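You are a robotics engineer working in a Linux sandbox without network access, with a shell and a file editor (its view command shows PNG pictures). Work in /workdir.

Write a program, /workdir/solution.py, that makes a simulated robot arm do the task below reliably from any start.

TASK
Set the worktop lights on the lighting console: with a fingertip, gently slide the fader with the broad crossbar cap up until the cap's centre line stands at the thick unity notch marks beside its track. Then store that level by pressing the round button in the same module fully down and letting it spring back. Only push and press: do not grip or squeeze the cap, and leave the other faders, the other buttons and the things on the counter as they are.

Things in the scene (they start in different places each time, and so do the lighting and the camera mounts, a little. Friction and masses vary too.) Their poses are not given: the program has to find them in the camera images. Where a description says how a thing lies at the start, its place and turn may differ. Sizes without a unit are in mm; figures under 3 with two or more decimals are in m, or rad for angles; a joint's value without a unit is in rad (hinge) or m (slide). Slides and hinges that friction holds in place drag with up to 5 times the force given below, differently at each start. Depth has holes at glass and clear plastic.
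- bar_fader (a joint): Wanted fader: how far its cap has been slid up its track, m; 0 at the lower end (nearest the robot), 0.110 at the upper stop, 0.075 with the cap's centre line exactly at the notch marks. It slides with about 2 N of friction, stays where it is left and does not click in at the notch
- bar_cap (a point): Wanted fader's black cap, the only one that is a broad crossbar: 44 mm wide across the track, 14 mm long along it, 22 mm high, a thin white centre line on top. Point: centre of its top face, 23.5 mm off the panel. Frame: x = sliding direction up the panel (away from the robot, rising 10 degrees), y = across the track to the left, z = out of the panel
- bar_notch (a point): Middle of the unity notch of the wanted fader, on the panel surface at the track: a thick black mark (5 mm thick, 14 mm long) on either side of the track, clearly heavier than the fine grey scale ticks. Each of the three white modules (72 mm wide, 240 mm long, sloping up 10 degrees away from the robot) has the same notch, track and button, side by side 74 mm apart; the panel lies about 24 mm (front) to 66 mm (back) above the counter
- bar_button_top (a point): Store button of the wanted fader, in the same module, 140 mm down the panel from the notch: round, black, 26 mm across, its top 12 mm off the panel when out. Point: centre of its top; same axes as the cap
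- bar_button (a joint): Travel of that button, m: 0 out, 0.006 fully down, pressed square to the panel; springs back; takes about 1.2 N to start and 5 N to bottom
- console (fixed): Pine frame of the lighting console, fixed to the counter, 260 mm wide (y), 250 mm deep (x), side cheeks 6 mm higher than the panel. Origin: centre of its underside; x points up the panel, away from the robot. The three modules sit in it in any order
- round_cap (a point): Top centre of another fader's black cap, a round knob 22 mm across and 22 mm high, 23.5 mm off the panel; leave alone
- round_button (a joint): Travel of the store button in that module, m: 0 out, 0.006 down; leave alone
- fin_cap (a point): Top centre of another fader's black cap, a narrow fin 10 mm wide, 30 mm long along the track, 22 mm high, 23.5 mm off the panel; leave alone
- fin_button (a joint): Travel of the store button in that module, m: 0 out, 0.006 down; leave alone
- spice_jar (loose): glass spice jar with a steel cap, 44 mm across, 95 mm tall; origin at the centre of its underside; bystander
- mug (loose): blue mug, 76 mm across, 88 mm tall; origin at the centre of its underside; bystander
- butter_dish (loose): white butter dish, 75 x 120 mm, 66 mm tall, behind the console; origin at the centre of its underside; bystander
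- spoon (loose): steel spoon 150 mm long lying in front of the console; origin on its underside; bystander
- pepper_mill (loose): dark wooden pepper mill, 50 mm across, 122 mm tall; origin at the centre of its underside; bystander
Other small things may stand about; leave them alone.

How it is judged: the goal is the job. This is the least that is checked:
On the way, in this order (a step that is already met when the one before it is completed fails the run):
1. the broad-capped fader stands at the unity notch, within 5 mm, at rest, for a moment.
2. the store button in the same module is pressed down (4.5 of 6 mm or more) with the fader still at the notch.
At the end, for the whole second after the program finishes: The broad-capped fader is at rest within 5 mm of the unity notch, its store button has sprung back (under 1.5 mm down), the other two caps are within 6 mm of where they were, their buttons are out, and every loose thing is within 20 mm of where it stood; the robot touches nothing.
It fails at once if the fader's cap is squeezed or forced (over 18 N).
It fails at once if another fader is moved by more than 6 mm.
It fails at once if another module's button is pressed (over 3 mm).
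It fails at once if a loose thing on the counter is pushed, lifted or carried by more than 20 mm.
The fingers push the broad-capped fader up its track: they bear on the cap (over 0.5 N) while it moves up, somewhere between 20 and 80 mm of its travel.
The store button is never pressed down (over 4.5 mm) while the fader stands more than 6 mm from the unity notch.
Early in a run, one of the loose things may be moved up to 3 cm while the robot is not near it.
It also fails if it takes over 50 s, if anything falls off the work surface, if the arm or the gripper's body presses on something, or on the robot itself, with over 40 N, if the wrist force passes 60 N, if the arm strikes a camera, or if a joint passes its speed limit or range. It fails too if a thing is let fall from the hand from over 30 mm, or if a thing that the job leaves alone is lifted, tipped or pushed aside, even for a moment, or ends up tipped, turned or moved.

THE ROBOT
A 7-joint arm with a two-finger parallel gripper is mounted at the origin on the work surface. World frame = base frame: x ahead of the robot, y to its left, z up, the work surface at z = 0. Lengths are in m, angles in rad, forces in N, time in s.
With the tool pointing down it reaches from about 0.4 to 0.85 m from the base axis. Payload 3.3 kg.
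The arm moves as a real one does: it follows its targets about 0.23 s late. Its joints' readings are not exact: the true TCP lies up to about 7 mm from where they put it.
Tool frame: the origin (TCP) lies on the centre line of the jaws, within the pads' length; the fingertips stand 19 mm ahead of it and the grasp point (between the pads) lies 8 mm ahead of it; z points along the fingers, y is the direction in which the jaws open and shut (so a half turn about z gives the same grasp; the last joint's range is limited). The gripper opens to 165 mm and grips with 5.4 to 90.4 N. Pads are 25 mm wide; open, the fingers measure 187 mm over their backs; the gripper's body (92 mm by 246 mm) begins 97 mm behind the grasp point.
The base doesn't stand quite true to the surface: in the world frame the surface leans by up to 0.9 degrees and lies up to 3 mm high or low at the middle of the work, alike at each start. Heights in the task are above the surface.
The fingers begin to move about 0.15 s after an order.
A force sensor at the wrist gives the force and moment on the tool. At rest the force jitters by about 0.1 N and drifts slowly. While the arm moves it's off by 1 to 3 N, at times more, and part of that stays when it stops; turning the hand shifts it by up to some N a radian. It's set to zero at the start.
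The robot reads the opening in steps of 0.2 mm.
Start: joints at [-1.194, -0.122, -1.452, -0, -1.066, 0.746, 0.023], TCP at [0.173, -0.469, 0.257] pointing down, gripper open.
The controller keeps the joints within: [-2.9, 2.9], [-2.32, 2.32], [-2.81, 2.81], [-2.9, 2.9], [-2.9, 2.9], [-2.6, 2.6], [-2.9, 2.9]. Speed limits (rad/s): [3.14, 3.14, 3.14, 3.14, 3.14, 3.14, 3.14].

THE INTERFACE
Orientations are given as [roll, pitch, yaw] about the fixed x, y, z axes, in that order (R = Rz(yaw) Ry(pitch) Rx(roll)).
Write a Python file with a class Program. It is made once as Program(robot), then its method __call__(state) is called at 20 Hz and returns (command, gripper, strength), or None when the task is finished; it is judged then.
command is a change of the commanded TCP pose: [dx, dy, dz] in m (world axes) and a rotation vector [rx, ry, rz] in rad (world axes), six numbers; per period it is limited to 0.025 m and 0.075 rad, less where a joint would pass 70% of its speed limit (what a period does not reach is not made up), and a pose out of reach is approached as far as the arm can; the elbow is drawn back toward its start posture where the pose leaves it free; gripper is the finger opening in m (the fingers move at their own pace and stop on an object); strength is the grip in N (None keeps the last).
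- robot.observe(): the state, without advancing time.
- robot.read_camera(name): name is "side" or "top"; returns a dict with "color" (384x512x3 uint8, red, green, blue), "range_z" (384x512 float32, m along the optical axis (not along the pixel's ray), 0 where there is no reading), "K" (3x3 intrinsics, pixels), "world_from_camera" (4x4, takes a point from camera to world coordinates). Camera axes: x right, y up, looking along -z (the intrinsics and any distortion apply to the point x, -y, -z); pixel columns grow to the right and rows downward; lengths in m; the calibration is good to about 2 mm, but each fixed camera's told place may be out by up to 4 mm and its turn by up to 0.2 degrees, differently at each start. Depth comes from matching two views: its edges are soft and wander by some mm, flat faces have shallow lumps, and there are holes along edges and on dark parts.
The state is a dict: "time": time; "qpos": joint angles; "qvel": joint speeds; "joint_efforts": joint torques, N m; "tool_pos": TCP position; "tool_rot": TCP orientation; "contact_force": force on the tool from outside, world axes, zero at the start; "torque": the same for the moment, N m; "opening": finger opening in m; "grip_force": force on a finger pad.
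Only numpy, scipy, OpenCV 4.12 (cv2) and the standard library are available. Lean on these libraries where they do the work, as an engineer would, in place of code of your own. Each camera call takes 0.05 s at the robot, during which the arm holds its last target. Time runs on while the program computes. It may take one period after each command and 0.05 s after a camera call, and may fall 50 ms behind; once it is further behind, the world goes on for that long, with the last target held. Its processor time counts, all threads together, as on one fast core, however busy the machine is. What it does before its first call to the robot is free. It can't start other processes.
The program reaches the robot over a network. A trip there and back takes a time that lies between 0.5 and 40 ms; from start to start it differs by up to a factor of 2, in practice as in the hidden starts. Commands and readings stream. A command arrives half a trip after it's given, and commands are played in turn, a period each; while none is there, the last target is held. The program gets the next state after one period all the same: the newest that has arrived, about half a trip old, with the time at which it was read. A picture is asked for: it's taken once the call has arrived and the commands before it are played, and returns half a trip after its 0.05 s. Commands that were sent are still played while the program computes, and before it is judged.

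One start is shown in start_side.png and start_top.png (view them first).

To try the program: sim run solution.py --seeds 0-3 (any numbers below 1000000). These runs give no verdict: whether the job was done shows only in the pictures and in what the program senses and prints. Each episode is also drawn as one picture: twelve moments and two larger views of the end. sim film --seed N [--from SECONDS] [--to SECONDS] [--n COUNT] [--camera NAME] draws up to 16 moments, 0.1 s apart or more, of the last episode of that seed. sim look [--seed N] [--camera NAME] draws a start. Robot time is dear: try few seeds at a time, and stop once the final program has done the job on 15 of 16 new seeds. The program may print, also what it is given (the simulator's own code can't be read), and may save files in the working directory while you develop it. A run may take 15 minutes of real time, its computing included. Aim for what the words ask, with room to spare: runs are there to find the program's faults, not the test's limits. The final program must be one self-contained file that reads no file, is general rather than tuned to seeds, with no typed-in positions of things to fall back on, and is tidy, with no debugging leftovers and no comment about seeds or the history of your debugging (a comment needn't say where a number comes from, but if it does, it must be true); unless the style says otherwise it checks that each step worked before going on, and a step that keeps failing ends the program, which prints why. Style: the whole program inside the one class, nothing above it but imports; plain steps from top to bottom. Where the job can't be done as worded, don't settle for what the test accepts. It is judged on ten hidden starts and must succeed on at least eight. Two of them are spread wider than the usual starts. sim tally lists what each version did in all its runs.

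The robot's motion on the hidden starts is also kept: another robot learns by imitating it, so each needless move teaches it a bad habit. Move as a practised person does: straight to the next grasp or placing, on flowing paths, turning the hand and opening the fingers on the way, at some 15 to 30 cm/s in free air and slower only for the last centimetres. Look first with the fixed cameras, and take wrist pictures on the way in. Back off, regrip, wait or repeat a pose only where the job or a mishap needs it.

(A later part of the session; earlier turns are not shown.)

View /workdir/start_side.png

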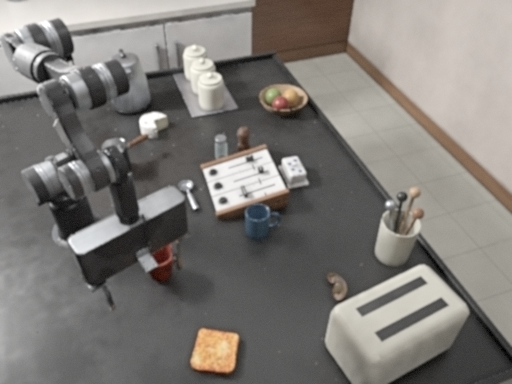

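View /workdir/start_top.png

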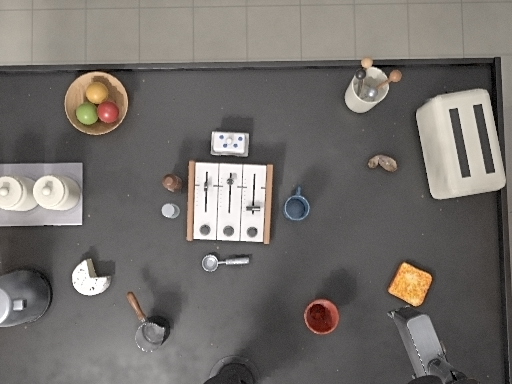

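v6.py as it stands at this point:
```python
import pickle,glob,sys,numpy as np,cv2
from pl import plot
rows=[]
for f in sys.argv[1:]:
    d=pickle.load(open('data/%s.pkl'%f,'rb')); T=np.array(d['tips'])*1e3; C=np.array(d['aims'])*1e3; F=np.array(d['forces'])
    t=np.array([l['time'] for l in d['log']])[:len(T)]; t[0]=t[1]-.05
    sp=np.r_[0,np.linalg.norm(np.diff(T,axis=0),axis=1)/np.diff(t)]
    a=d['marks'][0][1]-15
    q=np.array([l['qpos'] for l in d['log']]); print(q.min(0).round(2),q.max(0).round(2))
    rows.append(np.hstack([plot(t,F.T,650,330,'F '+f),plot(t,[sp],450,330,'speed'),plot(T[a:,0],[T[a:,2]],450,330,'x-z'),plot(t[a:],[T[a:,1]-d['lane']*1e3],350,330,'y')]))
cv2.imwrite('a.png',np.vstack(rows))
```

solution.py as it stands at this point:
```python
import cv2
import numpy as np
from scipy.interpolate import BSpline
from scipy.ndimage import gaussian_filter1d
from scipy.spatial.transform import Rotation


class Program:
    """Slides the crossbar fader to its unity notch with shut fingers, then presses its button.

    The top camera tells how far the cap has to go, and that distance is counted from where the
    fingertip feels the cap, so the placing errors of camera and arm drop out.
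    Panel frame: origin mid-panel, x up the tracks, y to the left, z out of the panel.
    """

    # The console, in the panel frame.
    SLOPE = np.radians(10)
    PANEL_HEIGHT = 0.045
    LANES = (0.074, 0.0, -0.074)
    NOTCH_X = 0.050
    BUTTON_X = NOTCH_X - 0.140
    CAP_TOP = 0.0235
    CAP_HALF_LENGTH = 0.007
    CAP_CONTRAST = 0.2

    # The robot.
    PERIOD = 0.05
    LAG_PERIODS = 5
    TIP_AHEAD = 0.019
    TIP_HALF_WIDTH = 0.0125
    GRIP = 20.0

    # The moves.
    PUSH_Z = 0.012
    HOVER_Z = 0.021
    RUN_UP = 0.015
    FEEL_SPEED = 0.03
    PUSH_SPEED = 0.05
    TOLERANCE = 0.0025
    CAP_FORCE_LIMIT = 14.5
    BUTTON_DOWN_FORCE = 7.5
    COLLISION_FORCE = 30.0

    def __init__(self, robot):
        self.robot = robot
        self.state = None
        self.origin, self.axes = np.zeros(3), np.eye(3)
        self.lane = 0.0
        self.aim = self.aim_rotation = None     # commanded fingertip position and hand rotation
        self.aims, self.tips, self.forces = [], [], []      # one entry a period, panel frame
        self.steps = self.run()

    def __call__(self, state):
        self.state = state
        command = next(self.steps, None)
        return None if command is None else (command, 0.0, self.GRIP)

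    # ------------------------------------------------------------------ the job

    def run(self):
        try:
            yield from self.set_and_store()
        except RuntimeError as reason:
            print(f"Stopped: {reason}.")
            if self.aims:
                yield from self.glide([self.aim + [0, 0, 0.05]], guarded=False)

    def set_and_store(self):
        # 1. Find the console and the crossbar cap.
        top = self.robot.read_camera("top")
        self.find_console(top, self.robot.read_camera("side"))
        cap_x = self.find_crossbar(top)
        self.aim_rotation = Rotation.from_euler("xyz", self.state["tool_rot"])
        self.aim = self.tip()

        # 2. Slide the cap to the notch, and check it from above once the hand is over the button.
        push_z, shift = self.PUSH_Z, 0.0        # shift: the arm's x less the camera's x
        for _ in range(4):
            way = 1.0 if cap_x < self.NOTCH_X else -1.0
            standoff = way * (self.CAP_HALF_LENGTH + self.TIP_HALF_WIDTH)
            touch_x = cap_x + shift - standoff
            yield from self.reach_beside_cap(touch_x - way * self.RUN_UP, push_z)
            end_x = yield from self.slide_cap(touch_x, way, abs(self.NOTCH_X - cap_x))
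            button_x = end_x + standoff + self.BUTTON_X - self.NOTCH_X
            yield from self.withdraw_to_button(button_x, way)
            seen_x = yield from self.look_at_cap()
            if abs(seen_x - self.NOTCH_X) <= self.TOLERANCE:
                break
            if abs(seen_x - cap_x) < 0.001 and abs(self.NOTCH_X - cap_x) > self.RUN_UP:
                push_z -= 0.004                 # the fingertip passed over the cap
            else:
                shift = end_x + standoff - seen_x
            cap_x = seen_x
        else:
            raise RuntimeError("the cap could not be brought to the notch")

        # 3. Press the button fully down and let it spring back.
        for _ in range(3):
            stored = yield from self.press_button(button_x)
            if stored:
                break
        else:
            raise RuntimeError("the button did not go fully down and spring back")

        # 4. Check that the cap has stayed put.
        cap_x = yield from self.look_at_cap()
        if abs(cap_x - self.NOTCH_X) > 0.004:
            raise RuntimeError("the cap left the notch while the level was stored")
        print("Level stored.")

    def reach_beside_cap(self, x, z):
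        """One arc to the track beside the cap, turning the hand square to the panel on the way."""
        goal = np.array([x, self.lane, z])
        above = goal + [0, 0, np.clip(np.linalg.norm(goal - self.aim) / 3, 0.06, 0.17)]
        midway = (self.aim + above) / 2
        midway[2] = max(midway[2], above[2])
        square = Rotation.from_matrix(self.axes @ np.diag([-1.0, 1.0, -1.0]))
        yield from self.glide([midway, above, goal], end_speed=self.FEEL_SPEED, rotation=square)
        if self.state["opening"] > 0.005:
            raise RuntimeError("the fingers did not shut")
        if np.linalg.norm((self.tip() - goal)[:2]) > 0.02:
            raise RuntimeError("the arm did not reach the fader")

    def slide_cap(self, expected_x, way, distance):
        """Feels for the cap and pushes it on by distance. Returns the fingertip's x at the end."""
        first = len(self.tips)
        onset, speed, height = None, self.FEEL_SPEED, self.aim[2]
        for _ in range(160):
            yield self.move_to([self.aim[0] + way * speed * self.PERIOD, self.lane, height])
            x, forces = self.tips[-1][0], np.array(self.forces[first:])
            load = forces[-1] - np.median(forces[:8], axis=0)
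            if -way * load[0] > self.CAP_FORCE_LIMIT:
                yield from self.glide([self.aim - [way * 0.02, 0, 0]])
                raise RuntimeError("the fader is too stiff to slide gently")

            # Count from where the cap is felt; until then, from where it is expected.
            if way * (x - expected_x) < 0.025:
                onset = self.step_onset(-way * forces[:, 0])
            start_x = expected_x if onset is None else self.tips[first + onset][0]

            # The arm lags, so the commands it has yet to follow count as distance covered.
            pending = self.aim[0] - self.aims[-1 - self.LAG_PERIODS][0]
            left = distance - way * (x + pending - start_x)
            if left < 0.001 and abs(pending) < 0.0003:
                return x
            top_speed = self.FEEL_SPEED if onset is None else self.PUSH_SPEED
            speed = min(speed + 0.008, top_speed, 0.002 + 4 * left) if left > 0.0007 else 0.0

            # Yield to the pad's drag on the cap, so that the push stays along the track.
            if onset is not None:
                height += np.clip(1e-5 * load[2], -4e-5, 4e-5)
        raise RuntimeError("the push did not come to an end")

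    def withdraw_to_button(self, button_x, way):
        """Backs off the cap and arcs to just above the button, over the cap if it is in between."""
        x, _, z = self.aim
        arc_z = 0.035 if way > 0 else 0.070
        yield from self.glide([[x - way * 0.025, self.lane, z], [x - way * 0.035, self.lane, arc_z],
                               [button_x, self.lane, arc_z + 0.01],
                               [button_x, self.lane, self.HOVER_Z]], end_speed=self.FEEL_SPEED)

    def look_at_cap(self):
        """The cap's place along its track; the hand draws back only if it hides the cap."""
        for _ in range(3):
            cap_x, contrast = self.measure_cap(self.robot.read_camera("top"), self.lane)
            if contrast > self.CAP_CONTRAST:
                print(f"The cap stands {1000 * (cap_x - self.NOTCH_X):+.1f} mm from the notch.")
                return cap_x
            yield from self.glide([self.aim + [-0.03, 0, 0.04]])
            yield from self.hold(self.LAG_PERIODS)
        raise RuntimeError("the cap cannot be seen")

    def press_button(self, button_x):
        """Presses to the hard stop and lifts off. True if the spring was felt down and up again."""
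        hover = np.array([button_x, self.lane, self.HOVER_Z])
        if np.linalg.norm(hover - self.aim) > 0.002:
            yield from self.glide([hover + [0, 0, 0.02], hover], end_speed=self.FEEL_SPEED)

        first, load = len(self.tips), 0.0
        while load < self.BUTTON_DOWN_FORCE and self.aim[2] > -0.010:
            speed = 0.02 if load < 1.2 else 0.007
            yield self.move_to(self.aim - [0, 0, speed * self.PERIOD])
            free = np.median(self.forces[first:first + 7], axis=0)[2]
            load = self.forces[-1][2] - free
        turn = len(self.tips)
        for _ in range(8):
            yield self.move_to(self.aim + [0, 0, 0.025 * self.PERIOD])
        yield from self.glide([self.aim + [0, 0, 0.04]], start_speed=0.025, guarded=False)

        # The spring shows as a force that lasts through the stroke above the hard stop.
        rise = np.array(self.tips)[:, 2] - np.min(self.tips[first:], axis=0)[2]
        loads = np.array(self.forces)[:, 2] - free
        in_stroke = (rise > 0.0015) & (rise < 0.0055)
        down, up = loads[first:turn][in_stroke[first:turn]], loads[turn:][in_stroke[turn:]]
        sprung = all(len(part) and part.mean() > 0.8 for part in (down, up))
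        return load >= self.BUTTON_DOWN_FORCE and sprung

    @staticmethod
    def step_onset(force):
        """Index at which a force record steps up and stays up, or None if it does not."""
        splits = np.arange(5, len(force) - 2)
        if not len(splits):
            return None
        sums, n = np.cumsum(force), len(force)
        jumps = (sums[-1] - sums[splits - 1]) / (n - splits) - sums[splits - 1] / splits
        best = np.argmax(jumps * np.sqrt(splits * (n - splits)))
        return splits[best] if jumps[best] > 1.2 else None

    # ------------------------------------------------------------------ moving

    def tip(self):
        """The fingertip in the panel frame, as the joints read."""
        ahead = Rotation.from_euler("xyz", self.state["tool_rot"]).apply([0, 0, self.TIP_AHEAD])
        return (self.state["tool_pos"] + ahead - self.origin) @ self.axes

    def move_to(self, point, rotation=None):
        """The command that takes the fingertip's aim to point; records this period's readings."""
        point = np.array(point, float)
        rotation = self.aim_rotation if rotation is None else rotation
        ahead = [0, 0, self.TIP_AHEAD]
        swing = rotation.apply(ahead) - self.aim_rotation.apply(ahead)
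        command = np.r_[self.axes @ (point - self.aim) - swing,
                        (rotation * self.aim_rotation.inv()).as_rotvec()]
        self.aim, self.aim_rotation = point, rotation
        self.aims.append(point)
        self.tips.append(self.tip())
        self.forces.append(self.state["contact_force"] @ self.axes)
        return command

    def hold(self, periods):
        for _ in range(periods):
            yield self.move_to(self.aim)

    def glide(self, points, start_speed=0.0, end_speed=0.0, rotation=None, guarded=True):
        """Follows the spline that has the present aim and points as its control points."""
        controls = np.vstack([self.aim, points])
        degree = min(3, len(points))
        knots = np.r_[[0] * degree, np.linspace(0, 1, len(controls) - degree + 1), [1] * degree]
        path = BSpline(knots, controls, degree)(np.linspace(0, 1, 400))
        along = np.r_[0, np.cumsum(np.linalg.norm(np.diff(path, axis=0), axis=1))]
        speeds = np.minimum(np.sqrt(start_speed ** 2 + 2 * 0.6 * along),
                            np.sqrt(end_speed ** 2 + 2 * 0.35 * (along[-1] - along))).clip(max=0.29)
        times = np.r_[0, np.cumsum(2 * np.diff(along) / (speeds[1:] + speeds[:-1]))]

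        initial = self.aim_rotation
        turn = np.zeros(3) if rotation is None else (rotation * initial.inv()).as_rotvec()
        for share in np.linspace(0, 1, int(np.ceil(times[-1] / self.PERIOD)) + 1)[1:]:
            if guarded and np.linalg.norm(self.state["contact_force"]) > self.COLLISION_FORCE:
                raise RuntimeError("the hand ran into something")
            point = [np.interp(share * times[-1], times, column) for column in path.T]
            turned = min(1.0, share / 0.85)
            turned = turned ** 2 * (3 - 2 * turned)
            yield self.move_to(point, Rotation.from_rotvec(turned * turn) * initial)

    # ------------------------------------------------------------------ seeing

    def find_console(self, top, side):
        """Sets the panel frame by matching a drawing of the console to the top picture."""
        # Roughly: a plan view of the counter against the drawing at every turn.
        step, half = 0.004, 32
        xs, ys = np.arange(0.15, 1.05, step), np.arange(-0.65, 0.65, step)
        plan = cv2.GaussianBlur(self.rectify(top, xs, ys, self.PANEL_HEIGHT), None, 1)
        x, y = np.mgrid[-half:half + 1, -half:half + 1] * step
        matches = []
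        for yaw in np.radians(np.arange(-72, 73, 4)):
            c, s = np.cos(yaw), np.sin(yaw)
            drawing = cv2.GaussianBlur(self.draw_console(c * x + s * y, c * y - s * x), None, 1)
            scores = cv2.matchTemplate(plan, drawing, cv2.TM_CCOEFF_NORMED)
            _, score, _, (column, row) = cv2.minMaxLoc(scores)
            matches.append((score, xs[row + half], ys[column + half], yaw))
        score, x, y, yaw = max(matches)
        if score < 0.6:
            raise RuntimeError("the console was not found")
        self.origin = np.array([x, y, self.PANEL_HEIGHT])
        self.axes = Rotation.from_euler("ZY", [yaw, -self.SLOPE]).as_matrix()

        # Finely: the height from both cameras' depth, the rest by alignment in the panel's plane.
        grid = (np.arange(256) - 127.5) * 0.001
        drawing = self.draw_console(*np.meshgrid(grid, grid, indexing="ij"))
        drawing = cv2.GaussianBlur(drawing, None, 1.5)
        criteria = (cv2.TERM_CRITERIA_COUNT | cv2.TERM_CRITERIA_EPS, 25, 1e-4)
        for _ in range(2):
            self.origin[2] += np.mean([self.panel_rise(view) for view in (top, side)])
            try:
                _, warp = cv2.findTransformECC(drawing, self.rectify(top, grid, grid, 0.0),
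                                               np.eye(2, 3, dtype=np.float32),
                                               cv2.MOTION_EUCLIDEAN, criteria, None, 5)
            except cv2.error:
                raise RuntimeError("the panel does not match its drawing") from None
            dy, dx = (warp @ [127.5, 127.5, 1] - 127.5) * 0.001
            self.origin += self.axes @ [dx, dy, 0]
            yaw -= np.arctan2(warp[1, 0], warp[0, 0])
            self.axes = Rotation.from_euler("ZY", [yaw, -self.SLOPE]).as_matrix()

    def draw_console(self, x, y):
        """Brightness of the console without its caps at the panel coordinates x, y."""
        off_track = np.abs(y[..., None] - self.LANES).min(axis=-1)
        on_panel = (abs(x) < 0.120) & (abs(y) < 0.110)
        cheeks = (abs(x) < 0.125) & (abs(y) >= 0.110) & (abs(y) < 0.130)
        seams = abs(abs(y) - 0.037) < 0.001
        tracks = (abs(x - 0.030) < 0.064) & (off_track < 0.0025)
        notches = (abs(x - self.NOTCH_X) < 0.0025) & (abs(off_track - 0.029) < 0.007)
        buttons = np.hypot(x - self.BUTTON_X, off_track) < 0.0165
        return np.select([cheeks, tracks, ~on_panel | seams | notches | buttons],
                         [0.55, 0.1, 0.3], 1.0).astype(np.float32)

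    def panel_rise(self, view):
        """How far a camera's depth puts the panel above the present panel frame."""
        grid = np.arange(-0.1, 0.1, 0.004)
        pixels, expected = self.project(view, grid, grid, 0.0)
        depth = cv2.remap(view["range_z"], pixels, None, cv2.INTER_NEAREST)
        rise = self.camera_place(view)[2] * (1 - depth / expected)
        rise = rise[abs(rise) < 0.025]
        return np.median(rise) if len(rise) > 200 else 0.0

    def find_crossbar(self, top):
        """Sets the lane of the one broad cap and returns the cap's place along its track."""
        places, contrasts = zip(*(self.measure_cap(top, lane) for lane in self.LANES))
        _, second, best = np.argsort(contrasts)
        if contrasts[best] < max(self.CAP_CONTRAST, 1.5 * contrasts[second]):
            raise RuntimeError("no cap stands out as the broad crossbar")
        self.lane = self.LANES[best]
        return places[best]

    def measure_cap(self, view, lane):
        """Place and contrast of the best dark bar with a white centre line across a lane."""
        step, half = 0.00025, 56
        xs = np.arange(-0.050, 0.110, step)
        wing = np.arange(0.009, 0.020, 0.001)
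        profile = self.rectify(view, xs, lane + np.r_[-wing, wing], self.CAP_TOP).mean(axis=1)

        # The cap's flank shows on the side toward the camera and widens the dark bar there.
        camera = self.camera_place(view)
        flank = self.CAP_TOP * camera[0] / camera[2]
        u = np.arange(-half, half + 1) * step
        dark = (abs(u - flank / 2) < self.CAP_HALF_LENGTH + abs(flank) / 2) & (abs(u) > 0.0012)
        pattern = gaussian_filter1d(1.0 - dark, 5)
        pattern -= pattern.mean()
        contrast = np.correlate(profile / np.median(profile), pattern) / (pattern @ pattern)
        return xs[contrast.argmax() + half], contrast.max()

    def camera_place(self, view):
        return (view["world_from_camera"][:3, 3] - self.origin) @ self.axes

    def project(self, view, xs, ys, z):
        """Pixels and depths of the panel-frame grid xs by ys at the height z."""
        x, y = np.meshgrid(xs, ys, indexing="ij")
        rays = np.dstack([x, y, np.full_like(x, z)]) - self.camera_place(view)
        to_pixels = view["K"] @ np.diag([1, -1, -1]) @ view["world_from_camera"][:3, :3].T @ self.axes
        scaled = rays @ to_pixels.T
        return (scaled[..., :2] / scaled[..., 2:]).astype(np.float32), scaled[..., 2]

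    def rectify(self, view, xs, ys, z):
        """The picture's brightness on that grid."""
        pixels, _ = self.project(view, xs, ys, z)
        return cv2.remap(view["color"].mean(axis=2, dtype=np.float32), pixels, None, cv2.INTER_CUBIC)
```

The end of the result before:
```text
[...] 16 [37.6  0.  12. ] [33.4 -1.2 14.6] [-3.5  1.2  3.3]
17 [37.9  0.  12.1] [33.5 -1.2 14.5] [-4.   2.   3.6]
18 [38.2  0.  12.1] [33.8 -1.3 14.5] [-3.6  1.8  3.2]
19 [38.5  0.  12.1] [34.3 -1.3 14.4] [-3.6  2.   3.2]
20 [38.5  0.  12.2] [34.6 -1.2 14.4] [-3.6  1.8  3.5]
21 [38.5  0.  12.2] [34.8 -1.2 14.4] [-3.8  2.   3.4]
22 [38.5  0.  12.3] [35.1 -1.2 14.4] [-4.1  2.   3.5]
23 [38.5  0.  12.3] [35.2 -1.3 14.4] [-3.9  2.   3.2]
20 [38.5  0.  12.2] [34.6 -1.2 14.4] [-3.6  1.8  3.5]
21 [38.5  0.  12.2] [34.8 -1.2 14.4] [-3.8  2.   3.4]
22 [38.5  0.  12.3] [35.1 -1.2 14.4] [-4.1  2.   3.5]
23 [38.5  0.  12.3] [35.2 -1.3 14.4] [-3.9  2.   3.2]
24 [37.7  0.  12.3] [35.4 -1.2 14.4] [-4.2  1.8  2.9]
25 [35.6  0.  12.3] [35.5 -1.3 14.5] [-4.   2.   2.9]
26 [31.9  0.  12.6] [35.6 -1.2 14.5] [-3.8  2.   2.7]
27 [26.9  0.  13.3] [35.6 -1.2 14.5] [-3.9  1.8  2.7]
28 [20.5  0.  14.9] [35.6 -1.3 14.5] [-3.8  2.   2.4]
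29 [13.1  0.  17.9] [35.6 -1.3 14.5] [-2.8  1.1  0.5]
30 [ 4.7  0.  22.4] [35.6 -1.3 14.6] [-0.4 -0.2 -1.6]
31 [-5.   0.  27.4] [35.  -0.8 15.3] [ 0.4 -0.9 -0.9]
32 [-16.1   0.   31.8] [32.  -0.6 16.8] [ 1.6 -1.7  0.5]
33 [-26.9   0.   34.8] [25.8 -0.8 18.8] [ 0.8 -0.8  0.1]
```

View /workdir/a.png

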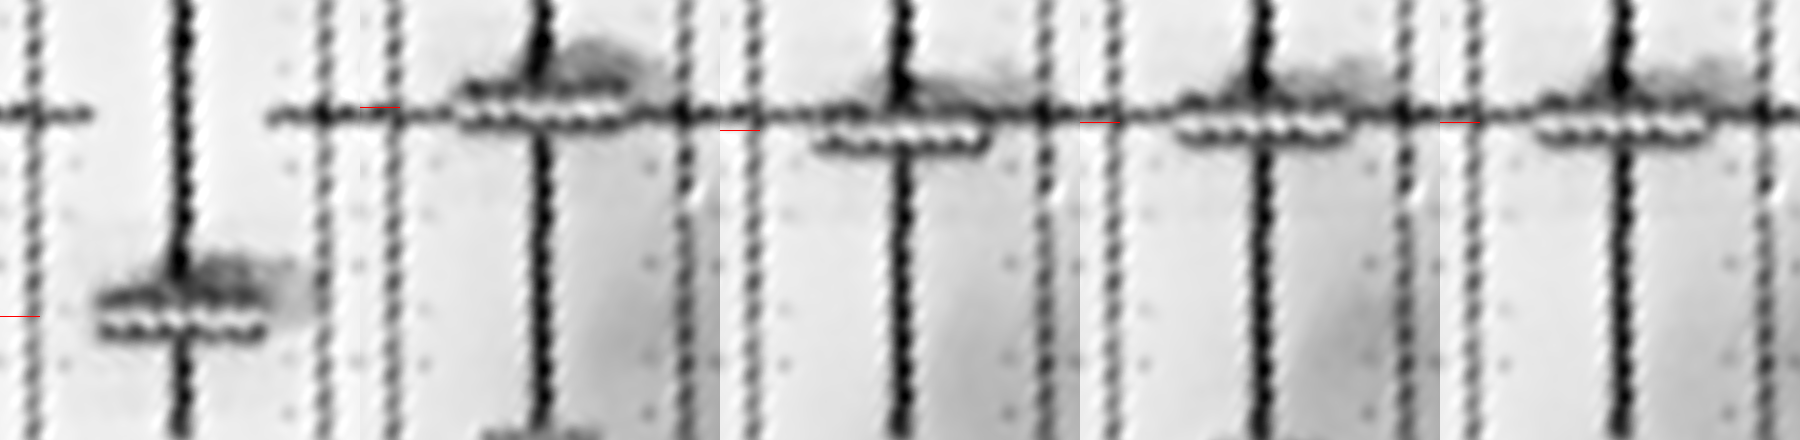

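```bash
cd /workdir; cat > v9.py <<'E'
import pickle,glob,numpy as np,cv2
from solution import Program
for f in sorted(glob.glob('data/r_*.pkl')):
    d=pickle.load(open(f,'rb')); T=np.array(d['tips'])*1e3; C=np.array(d['aims'])*1e3
    m=d['marks'][0]; idx=np.arange(m[1]+27,m[2]+3); res=[]
    for D in (1,2,3,4):
        for a in np.arange(.15,.8,.01):
            y=C[0,0]; Y=[]
            for i in range(len(C)):
                y+=a*(C[max(i+1-D,0),0]-y); Y.append(y)
            e=T[idx+1,0]-np.array(Y)[idx]; res.append((e.std().round(2),D,a.round(2),(D-1+1/a-1).round(2)))
    print(f,[tuple(map(float,min(r for r in res if r[1]==D))) for D in (2,3,4)])
    p=Program(None); p.origin,p.axes=d['origin'],d['axes']
E
python3 v9.py
cat > v10.py <<'E'
import pickle,glob,numpy as np,cv2
from solution import Program
from scipy.ndimage import uniform_filter1d, maximum_filter1d
def sc(p,v,l):
    xs=np.arange(-.05,.11,.0005); w=np.arange(.013,.020,.001); out=[]
    for sg in (1,-1):
        pr=p.rectify(v,xs,l+sg*w,.0235).mean(1); b=uniform_filter1d(pr,28)
        out.append(np.minimum(np.roll(b,28),np.roll(b,-28))/b*0+(np.roll(b,28)+np.roll(b,-28)-2*b)/2/np.median(pr))
    return np.min(out,0)[28:-28].max()
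for f in sorted(glob.glob('data/[rg]_*.pkl')):
    d=pickle.load(open(f,'rb')); p=Program(None)
    if 'pics' in d: p.origin,p.axes=d['origin'],d['axes']; vs=[d['pics'][0][1],d['pics'][-1][1]]
    else: p.find_console(d['top'][0],d['side'][0]); vs=d['top'][:1]
    print([[round(float(sc(p,v,l)),2) for l in p.LANES] for v in vs],[[round(float(p.measure_cap(v,l)[1]),2) for l in p.LANES] for v in vs])
E
python3 v10.py
```

```text
data/r_491389.pkl [(0.35, 2.0, 0.19, 5.26), (0.12, 3.0, 0.26, 4.85), (0.28, 4.0, 0.39, 4.56)]
data/r_502693.pkl [(0.28, 2.0, 0.2, 5.0), (0.09, 3.0, 0.28, 4.57), (0.15, 4.0, 0.41, 4.44)]
data/r_514650.pkl [(1.15, 2.0, 0.15, 6.67), (0.71, 3.0, 0.16, 7.25), (0.4, 4.0, 0.22, 6.55)]
data/r_518370.pkl [(0.23, 2.0, 0.19, 5.26), (0.14, 3.0, 0.27, 4.7), (0.21, 4.0, 0.39, 4.56)]
data/r_520052.pkl [(0.19, 2.0, 0.2, 5.0), (0.16, 3.0, 0.28, 4.57), (0.29, 4.0, 0.43, 4.33)]
[[0.29, 0.05, 0.02]] [[0.49, 0.05, 0.12]]
[[0.01, 0.31, 0.01]] [[0.02, 0.41, 0.08]]
[[0.02, 0.34, 0.01]] [[0.09, 0.47, 0.04]]
[[0.01, 0.02, 0.32]] [[0.03, 0.08, 0.48]]
[[0.01, 0.01, 0.32], [0.02, 0.03, 0.25]] [[0.14, 0.04, 0.45], [0.14, 0.04, 0.43]]
[[0.31, 0.05, 0.01], [0.28, 0.05, 0.03]] [[0.47, 0.12, 0.19], [0.45, 0.14, 0.07]]
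[[0.02, 0.28, 0.02], [0.02, 0.32, 0.01]] [[0.08, 0.43, 0.08], [0.1, 0.48, 0.07]]
[[0.2, 0.01, 0.02], [0.26, 0.03, 0.03]] [[0.38, 0.06, 0.02], [0.29, 0.09, 0.08]]
[[0.02, 0.26, 0.01], [0.04, 0.32, 0.02]] [[0.03, 0.37, 0.06], [0.05, 0.38, 0.08]]
```

```bash
cd /workdir; python3 - <<'E'
s=open('solution.py').read()
def rep(a,b):
    global s
    assert s.count(a)==1,a
    s=s.replace(a,b)
rep('''        self.aims, self.tips, self.forces = [], [], []      # one entry a period, panel frame
''','''        self.aims, self.tips, self.forces = [], [], []      # one entry a period, panel frame
''')
rep('''        self.state = state
        command =''','''        self.state = state
        if self.aims:
            self.tips.append(self.tip())
            self.forces.append(state["contact_force"] @ self.axes)
        command =''')
rep('''        self.tips.append(self.tip())
        self.forces.append(self.state["contact_force"] @ self.axes)
        return command
''','''        return command

    def pending(self):
        """The commanded motion the arm has yet to follow: a short delay, then a fading lag."""
        steps = np.diff(self.aims[-25:], axis=0)[::-1]
        return 0.78 ** np.maximum(np.arange(len(steps)) - 1, 0) @ steps
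''')
rep("aim to point; records this period's readings.","aim to point and the hand to rotation.")
rep('''            pending = self.aim[0] - self.aims[-1 - self.LAG_PERIODS][0]
''','''            pending = self.pending()[0]
''')
rep('''            if left < 0.001 and abs(pending) < 0.0003:
                return x
''','''            if left < 0.0008 and abs(pending) < 0.0007:
                return x + pending
''')
rep("0.002 + 4 * left) if left > 0.0007 else 0.0","0.002 + 3.5 * left) if left > 0.0003 else 0.0")
rep("    LAG_PERIODS = 5\n","")
rep('''            yield from self.hold(self.LAG_PERIODS)
''','''            while np.linalg.norm(self.pending()) > 0.005:
                yield self.move_to(self.aim)
''')
rep('''    def hold(self, periods):
        for _ in range(periods):
            yield self.move_to(self.aim)

''','')
rep('''        wing = np.arange(0.009, 0.020, 0.001)
        profile = self.rectify(view, xs, lane + np.r_[-wing, wing], self.CAP_TOP).mean(axis=1)
''','''        wing = np.linspace(0.012, 0.020, 9)     # only the crossbar reaches this far out
        profiles = [self.rectify(view, xs, lane + side * wing, self.CAP_TOP).mean(axis=1)
                    for side in (1, -1)]
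''')
rep('''        contrast = np.correlate(profile / np.median(profile), pattern) / (pattern @ pattern)
        return xs[contrast.argmax() + half], contrast.max()
''','''        contrasts = np.array([np.correlate(p / np.median(p), pattern / (pattern @ pattern))
                              for p in profiles])
        best = contrasts.sum(axis=0).argmax()
        return xs[best + half], contrasts[:, best].min()
''')
rep("CAP_CONTRAST = 0.2","CAP_CONTRAST = 0.13")
open('solution.py','w').write(s)
E
cat > v10.py <<'E'
import pickle,glob,numpy as np
from solution import Program
for f in sorted(glob.glob('data/[rg]_*.pkl')):
    d=pickle.load(open(f,'rb')); p=Program(None)
    if 'pics' in d: p.origin,p.axes=d['origin'],d['axes']; vs=[v for n,v in d['pics'] if n=='top']
    else: p.find_console(d['top'][0],d['side'][0]); vs=d['top'][:1]
    x=p.find_crossbar(vs[0])
    print([round(float(p.measure_cap(vs[0],l)[1]),2) for l in p.LANES],[(round(float(p.measure_cap(v,p.lane)[0]*1e3-50),2),round(float(p.measure_cap(v,p.lane)[1]),2)) for v in vs])
E
python3 v10.py; sh mkdev.sh dev.py; sim run dev.py --seeds 13-14;  python3 v6.py r_518370 r_514650
```

View /workdir/a.png

```text
[0.41, 0.04, 0.02] [(-59.25, 0.41)]
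[0.02, 0.39, -0.0] [(-55.5, 0.39)]
[0.02, 0.45, 0.0] [(-48.0, 0.45)]
[0.01, 0.02, 0.48] [(-52.0, 0.48)]
[0.02, 0.02, 0.44] [(-47.5, 0.44), (0.75, 0.41), (0.75, 0.37)]
[0.44, 0.05, 0.01] [(-46.25, 0.44), (0.25, 0.42), (0.25, 0.41)]
[0.02, 0.37, 0.02] [(-49.5, 0.37), (3.0, 0.43), (-2.75, 0.52), (-0.75, 0.45), (-0.75, 0.45)]
[0.34, -0.01, 0.02] [(-69.0, 0.34), (-0.75, 0.3), (-0.75, 0.3)]
[0.02, 0.36, 0.02] [(-61.0, 0.36), (0.0, 0.37), (0.0, 0.34)]
seed 13: ran (11.13 s, 0.07 s of it while the program computed)
  peaks (forces smoothed over 0.04 s; joint_speed as a share of its limit): {'wrist_N': 13.47, 'joint_speed': 0.25}
  printed:
    slide dist 69.0 felt-expected -6.1  Fx -8.8  |F|max 12.6
    The cap stands -1.5 mm from the notch.
    press True height error 0.6 peak 12.9
    The cap stands -1.7 mm from the notch.
    Level stored.
    r_518370 [0.6134 0.0208 0.0531] yaw -12.3 0.074
seed 14: ran (10.25 s, 0.07 s of it while the program computed)
  peaks (forces smoothed over 0.04 s; joint_speed as a share of its limit): {'wrist_N': 11.83, 'joint_speed': 0.18}
  printed:
    slide dist 49.5 felt-expected 5.7  Fx -4.9  |F|max 7.1
    The cap stands -0.5 mm from the notch.
    press True height error 3.4 peak 11.3
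    The cap stands -0.5 mm from the notch.
    Level stored.
    r_514650 [0.639  0.0015 0.047 ] yaw 26.1 0.0
seed 13 drawn, picture: /workdir/pics/film_20_13.png
seed 14 drawn, picture: /workdir/pics/film_20_14.png
2 run
[-1.19 -0.47 -1.84 -0.09 -1.17  0.37  0.02] [ 0.31  0.15 -1.45  0.01 -0.82  0.74  0.55]
[-1.19 -0.32 -1.79 -0.   -1.12  0.39 -0.61] [-0.02  0.18 -1.45  0.1  -0.81  0.74  0.02]
```

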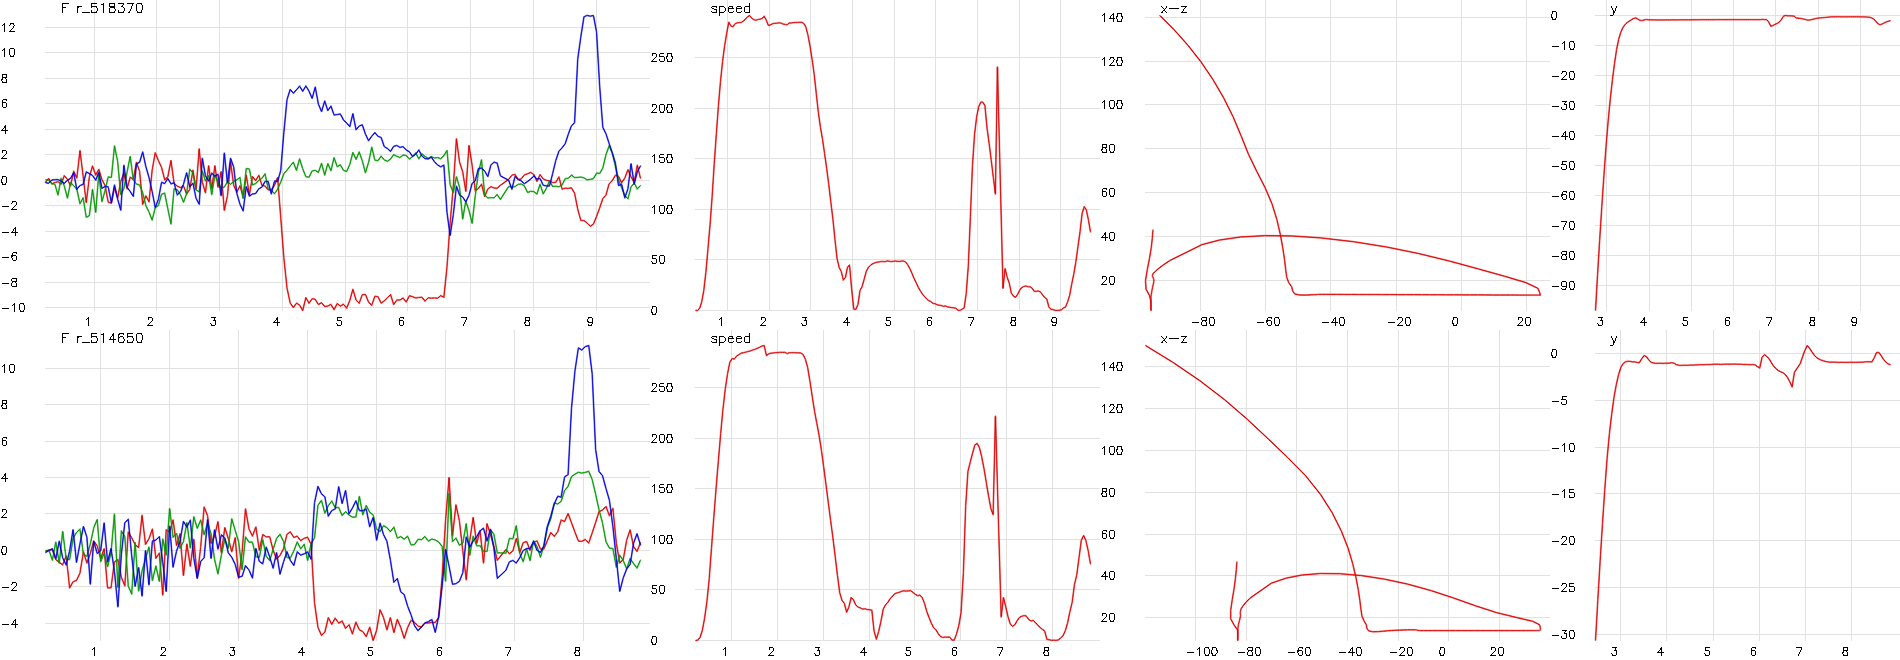

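```bash
cd /workdir; python3 - <<'E'
s=open('solution.py').read()
def rep(a,b):
    global s
    assert s.count(a)==1,a
    s=s.replace(a,b)
rep("if left < 0.0008 and abs(pending) < 0.0007:","if left < 0.0005 and abs(pending) < 0.0008:")
rep("0.002 + 3.5 * left) if left > 0.0003 else 0.0","0.003 + 3.5 * left) if left > 0 else 0.0")
rep("PUSH_Z = 0.012","PUSH_Z = 0.013")
rep("CAP_FORCE_LIMIT = 14.5","CAP_FORCE_LIMIT = 16.5")
rep("if -way * load[0] > self.CAP_FORCE_LIMIT:","if np.linalg.norm(load) > self.CAP_FORCE_LIMIT:")
rep("self.aims, self.tips, self.forces = [], [], []      # one","self.aims, self.tips, self.forces = [], [], []  # one")
rep("self.aim = self.aim_rotation = None     # commanded","self.aim = self.aim_rotation = None  # commanded")
open('solution.py','w').write(s)
E
sed -n 1,240p solution.py; sim run solution.py --seeds 100-107
```

```text
import cv2
import numpy as np
from scipy.interpolate import BSpline
from scipy.ndimage import gaussian_filter1d
from scipy.spatial.transform import Rotation


class Program:
    """Slides the crossbar fader to its unity notch with shut fingers, then presses its button.

    The top camera tells how far the cap has to go, and that distance is counted from where the
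    fingertip feels the cap, so the placing errors of camera and arm drop out.
    Panel frame: origin mid-panel, x up the tracks, y to the left, z out of the panel.
    """

    # The console, in the panel frame.
    SLOPE = np.radians(10)
    PANEL_HEIGHT = 0.045
    LANES = (0.074, 0.0, -0.074)
    NOTCH_X = 0.050
    BUTTON_X = NOTCH_X - 0.140
    CAP_TOP = 0.0235
    CAP_HALF_LENGTH = 0.007
    CAP_CONTRAST = 0.13

    # The robot.
    PERIOD = 0.05
    TIP_AHEAD = 0.019
    TIP_HALF_WIDTH = 0.0125
    GRIP = 20.0

    # The moves.
    PUSH_Z = 0.013
    HOVER_Z = 0.021
    RUN_UP = 0.015
    FEEL_SPEED = 0.03
    PUSH_SPEED = 0.05
    TOLERANCE = 0.0025
    CAP_FORCE_LIMIT = 16.5
    BUTTON_DOWN_FORCE = 7.5
    COLLISION_FORCE = 30.0

    def __init__(self, robot):
        self.robot = robot
        self.state = None
        self.origin, self.axes = np.zeros(3), np.eye(3)
        self.lane = 0.0
        self.aim = self.aim_rotation = None  # commanded fingertip position and hand rotation
        self.aims, self.tips, self.forces = [], [], []  # one entry a period, panel frame
        self.steps = self.run()

    def __call__(self, state):
        self.state = state
        if self.aims:
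            self.tips.append(self.tip())
            self.forces.append(state["contact_force"] @ self.axes)
        command = next(self.steps, None)
        return None if command is None else (command, 0.0, self.GRIP)

    # ------------------------------------------------------------------ the job

    def run(self):
        try:
            yield from self.set_and_store()
        except RuntimeError as reason:
            print(f"Stopped: {reason}.")
            if self.aims:
                yield from self.glide([self.aim + [0, 0, 0.05]], guarded=False)

    def set_and_store(self):
        # 1. Find the console and the crossbar cap.
        top = self.robot.read_camera("top")
        self.find_console(top, self.robot.read_camera("side"))
        cap_x = self.find_crossbar(top)
        self.aim_rotation = Rotation.from_euler("xyz", self.state["tool_rot"])
        self.aim = self.tip()

        # 2. Slide the cap to the notch, and check it from above once the hand is over the button.
        push_z, shift = self.PUSH_Z, 0.0        # shift: the arm's x less the camera's x
        for _ in range(4):
            way = 1.0 if cap_x < self.NOTCH_X else -1.0
            standoff = way * (self.CAP_HALF_LENGTH + self.TIP_HALF_WIDTH)
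            touch_x = cap_x + shift - standoff
            yield from self.reach_beside_cap(touch_x - way * self.RUN_UP, push_z)
            end_x = yield from self.slide_cap(touch_x, way, abs(self.NOTCH_X - cap_x))
            button_x = end_x + standoff + self.BUTTON_X - self.NOTCH_X
            yield from self.withdraw_to_button(button_x, way)
            seen_x = yield from self.look_at_cap()
            if abs(seen_x - self.NOTCH_X) <= self.TOLERANCE:
                break
            if abs(seen_x - cap_x) < 0.001 and abs(self.NOTCH_X - cap_x) > self.RUN_UP:
                push_z -= 0.004                 # the fingertip passed over the cap
            else:
                shift = end_x + standoff - seen_x
            cap_x = seen_x
        else:
            raise RuntimeError("the cap could not be brought to the notch")

        # 3. Press the button fully down and let it spring back.
        for _ in range(3):
            stored = yield from self.press_button(button_x)
            if stored:
                break
        else:
            raise RuntimeError("the button did not go fully down and spring back")

        # 4. Check that the cap has stayed put.
        cap_x = yield from self.look_at_cap()
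        if abs(cap_x - self.NOTCH_X) > 0.004:
            raise RuntimeError("the cap left the notch while the level was stored")
        print("Level stored.")

    def reach_beside_cap(self, x, z):
        """One arc to the track beside the cap, turning the hand square to the panel on the way."""
        goal = np.array([x, self.lane, z])
        above = goal + [0, 0, np.clip(np.linalg.norm(goal - self.aim) / 3, 0.06, 0.17)]
        midway = (self.aim + above) / 2
        midway[2] = max(midway[2], above[2])
        square = Rotation.from_matrix(self.axes @ np.diag([-1.0, 1.0, -1.0]))
        yield from self.glide([midway, above, goal], end_speed=self.FEEL_SPEED, rotation=square)
        if self.state["opening"] > 0.005:
            raise RuntimeError("the fingers did not shut")
        if np.linalg.norm((self.tip() - goal)[:2]) > 0.02:
            raise RuntimeError("the arm did not reach the fader")

    def slide_cap(self, expected_x, way, distance):
        """Feels for the cap and pushes it on by distance. Returns the fingertip's x at the end."""
        first = len(self.tips)
        onset, speed, height = None, self.FEEL_SPEED, self.aim[2]
        for _ in range(160):
            yield self.move_to([self.aim[0] + way * speed * self.PERIOD, self.lane, height])
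            x, forces = self.tips[-1][0], np.array(self.forces[first:])
            load = forces[-1] - np.median(forces[:8], axis=0)
            if np.linalg.norm(load) > self.CAP_FORCE_LIMIT:
                yield from self.glide([self.aim - [way * 0.02, 0, 0]])
                raise RuntimeError("the fader is too stiff to slide gently")

            # Count from where the cap is felt; until then, from where it is expected.
            if way * (x - expected_x) < 0.025:
                onset = self.step_onset(-way * forces[:, 0])
            start_x = expected_x if onset is None else self.tips[first + onset][0]

            # The arm lags, so the commands it has yet to follow count as distance covered.
            pending = self.pending()[0]
            left = distance - way * (x + pending - start_x)
            if left < 0.0005 and abs(pending) < 0.0008:
                return x + pending
            top_speed = self.FEEL_SPEED if onset is None else self.PUSH_SPEED
            speed = min(speed + 0.008, top_speed, 0.003 + 3.5 * left) if left > 0 else 0.0

            # Yield to the pad's drag on the cap, so that the push stays along the track.
            if onset is not None:
                height += np.clip(1e-5 * load[2], -4e-5, 4e-5)
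        raise RuntimeError("the push did not come to an end")

    def withdraw_to_button(self, button_x, way):
        """Backs off the cap and arcs to just above the button, over the cap if it is in between."""
        x, _, z = self.aim
        arc_z = 0.035 if way > 0 else 0.070
        yield from self.glide([[x - way * 0.025, self.lane, z], [x - way * 0.035, self.lane, arc_z],
                               [button_x, self.lane, arc_z + 0.01],
                               [button_x, self.lane, self.HOVER_Z]], end_speed=self.FEEL_SPEED)

    def look_at_cap(self):
        """The cap's place along its track; the hand draws back only if it hides the cap."""
        for _ in range(3):
            cap_x, contrast = self.measure_cap(self.robot.read_camera("top"), self.lane)
            if contrast > self.CAP_CONTRAST:
                print(f"The cap stands {1000 * (cap_x - self.NOTCH_X):+.1f} mm from the notch.")
                return cap_x
            yield from self.glide([self.aim + [-0.03, 0, 0.04]])
            while np.linalg.norm(self.pending()) > 0.005:
                yield self.move_to(self.aim)
        raise RuntimeError("the cap cannot be seen")

    def press_button(self, button_x):
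        """Presses to the hard stop and lifts off. True if the spring was felt down and up again."""
        hover = np.array([button_x, self.lane, self.HOVER_Z])
        if np.linalg.norm(hover - self.aim) > 0.002:
            yield from self.glide([hover + [0, 0, 0.02], hover], end_speed=self.FEEL_SPEED)

        first, load = len(self.tips), 0.0
        while load < self.BUTTON_DOWN_FORCE and self.aim[2] > -0.010:
            speed = 0.02 if load < 1.2 else 0.007
            yield self.move_to(self.aim - [0, 0, speed * self.PERIOD])
            free = np.median(self.forces[first:first + 7], axis=0)[2]
            load = self.forces[-1][2] - free
        turn = len(self.tips)
        for _ in range(8):
            yield self.move_to(self.aim + [0, 0, 0.025 * self.PERIOD])
        yield from self.glide([self.aim + [0, 0, 0.04]], start_speed=0.025, guarded=False)

        # The spring shows as a force that lasts through the stroke above the hard stop.
        rise = np.array(self.tips)[:, 2] - np.min(self.tips[first:], axis=0)[2]
        loads = np.array(self.forces)[:, 2] - free
        in_stroke = (rise > 0.0015) & (rise < 0.0055)
        down, up = loads[first:turn][in_stroke[first:turn]], loads[turn:][in_stroke[turn:]]
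        sprung = all(len(part) and part.mean() > 0.8 for part in (down, up))
        return load >= self.BUTTON_DOWN_FORCE and sprung

    @staticmethod
    def step_onset(force):
        """Index at which a force record steps up and stays up, or None if it does not."""
        splits = np.arange(5, len(force) - 2)
        if not len(splits):
            return None
        sums, n = np.cumsum(force), len(force)
        jumps = (sums[-1] - sums[splits - 1]) / (n - splits) - sums[splits - 1] / splits
        best = np.argmax(jumps * np.sqrt(splits * (n - splits)))
        return splits[best] if jumps[best] > 1.2 else None

    # ------------------------------------------------------------------ moving

    def tip(self):
        """The fingertip in the panel frame, as the joints read."""
        ahead = Rotation.from_euler("xyz", self.state["tool_rot"]).apply([0, 0, self.TIP_AHEAD])
        return (self.state["tool_pos"] + ahead - self.origin) @ self.axes

    def move_to(self, point, rotation=None):
        """The command that takes the fingertip's aim to point and the hand to rotation."""
        point = np.array(point, float)
        rotation = self.aim_rotation if rotation is None else rotation
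        ahead = [0, 0, self.TIP_AHEAD]
        swing = rotation.apply(ahead) - self.aim_rotation.apply(ahead)
        command = np.r_[self.axes @ (point - self.aim) - swing,
                        (rotation * self.aim_rotation.inv()).as_rotvec()]
        self.aim, self.aim_rotation = point, rotation
        self.aims.append(point)
        return command

    def pending(self):
        """The commanded motion the arm has yet to follow: a short delay, then a fading lag."""
        steps = np.diff(self.aims[-25:], axis=0)[::-1]
        return 0.78 ** np.maximum(np.arange(len(steps)) - 1, 0) @ steps

    def glide(self, points, start_speed=0.0, end_speed=0.0, rotation=None, guarded=True):
        """Follows the spline that has the present aim and points as its control points."""
        controls = np.vstack([self.aim, points])
        degree = min(3, len(points))
        knots = np.r_[[0] * degree, np.linspace(0, 1, len(controls) - degree + 1), [1] * degree]
seed 100: ran (11.0 s, 0.07 s of it while the program computed)
  peaks (forces smoothed over 0.04 s; joint_speed as a share of its limit): {'wrist_N': 13.44, 'joint_speed': 0.24}
  printed:
    The cap stands -2.5 mm from the notch.
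    The cap stands -2.7 mm from the notch.
    Level stored.
seed 101: ran (10.03 s, 0.07 s of it while the program computed)
  peaks (forces smoothed over 0.04 s; joint_speed as a share of its limit): {'wrist_N': 12.83, 'joint_speed': 0.2}
  printed:
    The cap stands -1.2 mm from the notch.
    The cap stands -1.2 mm from the notch.
    Level stored.
seed 102: ran (10.73 s, 0.07 s of it while the program computed)
  peaks (forces smoothed over 0.04 s; joint_speed as a share of its limit): {'wrist_N': 11.95, 'joint_speed': 0.26}
  printed:
    The cap stands -0.7 mm from the notch.
    The cap stands -0.7 mm from the notch.
    Level stored.
seed 103: ran (10.89 s, 0.07 s of it while the program computed)
  peaks (forces smoothed over 0.04 s; joint_speed as a share of its limit): {'wrist_N': 11.14, 'joint_speed': 0.22}
  printed:
    The cap stands -1.2 mm from the notch.
    The cap stands -1.2 mm from the notch.
    Level stored.
seed 104: ran (10.61 s, 0.08 s of it while the program computed)
  peaks (forces smoothed over 0.04 s; joint_speed as a share of its limit): {'wrist_N': 13.83, 'joint_speed': 0.27}
  printed:
    The cap stands -1.0 mm from the notch.
    The cap stands -1.0 mm from the notch.
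    Level stored.
seed 105: ran (10.58 s, 0.08 s of it while the program computed)
  peaks (forces smoothed over 0.04 s; joint_speed as a share of its limit): {'wrist_N': 14.02, 'joint_speed': 0.26}
  printed:
    The cap stands -1.2 mm from the notch.
    The cap stands -1.2 mm from the notch.
    Level stored.
seed 106: ran (10.4 s, 0.08 s of it while the program computed)
  peaks (forces smoothed over 0.04 s; joint_speed as a share of its limit): {'wrist_N': 14.34, 'joint_speed': 0.2}
  printed:
    The cap stands -0.5 mm from the notch.
    The cap stands -0.2 mm from the notch.
    Level stored.
seed 107: ran (10.54 s, 0.08 s of it while the program computed)
  peaks (forces smoothed over 0.04 s; joint_speed as a share of its limit): {'wrist_N': 13.39, 'joint_speed': 0.25}
  printed:
    The cap stands -0.2 mm from the notch.
    The cap stands -0.2 mm from the notch.
    Level stored.
seed 100 drawn, picture: /workdir/pics/film_28_100.png
seed 101 drawn, picture: /workdir/pics/film_28_101.png
seed 102 drawn, picture: /workdir/pics/film_28_102.png
seed 103 drawn, picture: /workdir/pics/film_28_103.png
seed 104 drawn, picture: /workdir/pics/film_28_104.png
seed 105 drawn, picture: /workdir/pics/film_28_105.png
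seed 106 drawn, picture: /workdir/pics/film_28_106.png
seed 107 drawn, picture: /workdir/pics/film_28_107.png
8 run
```

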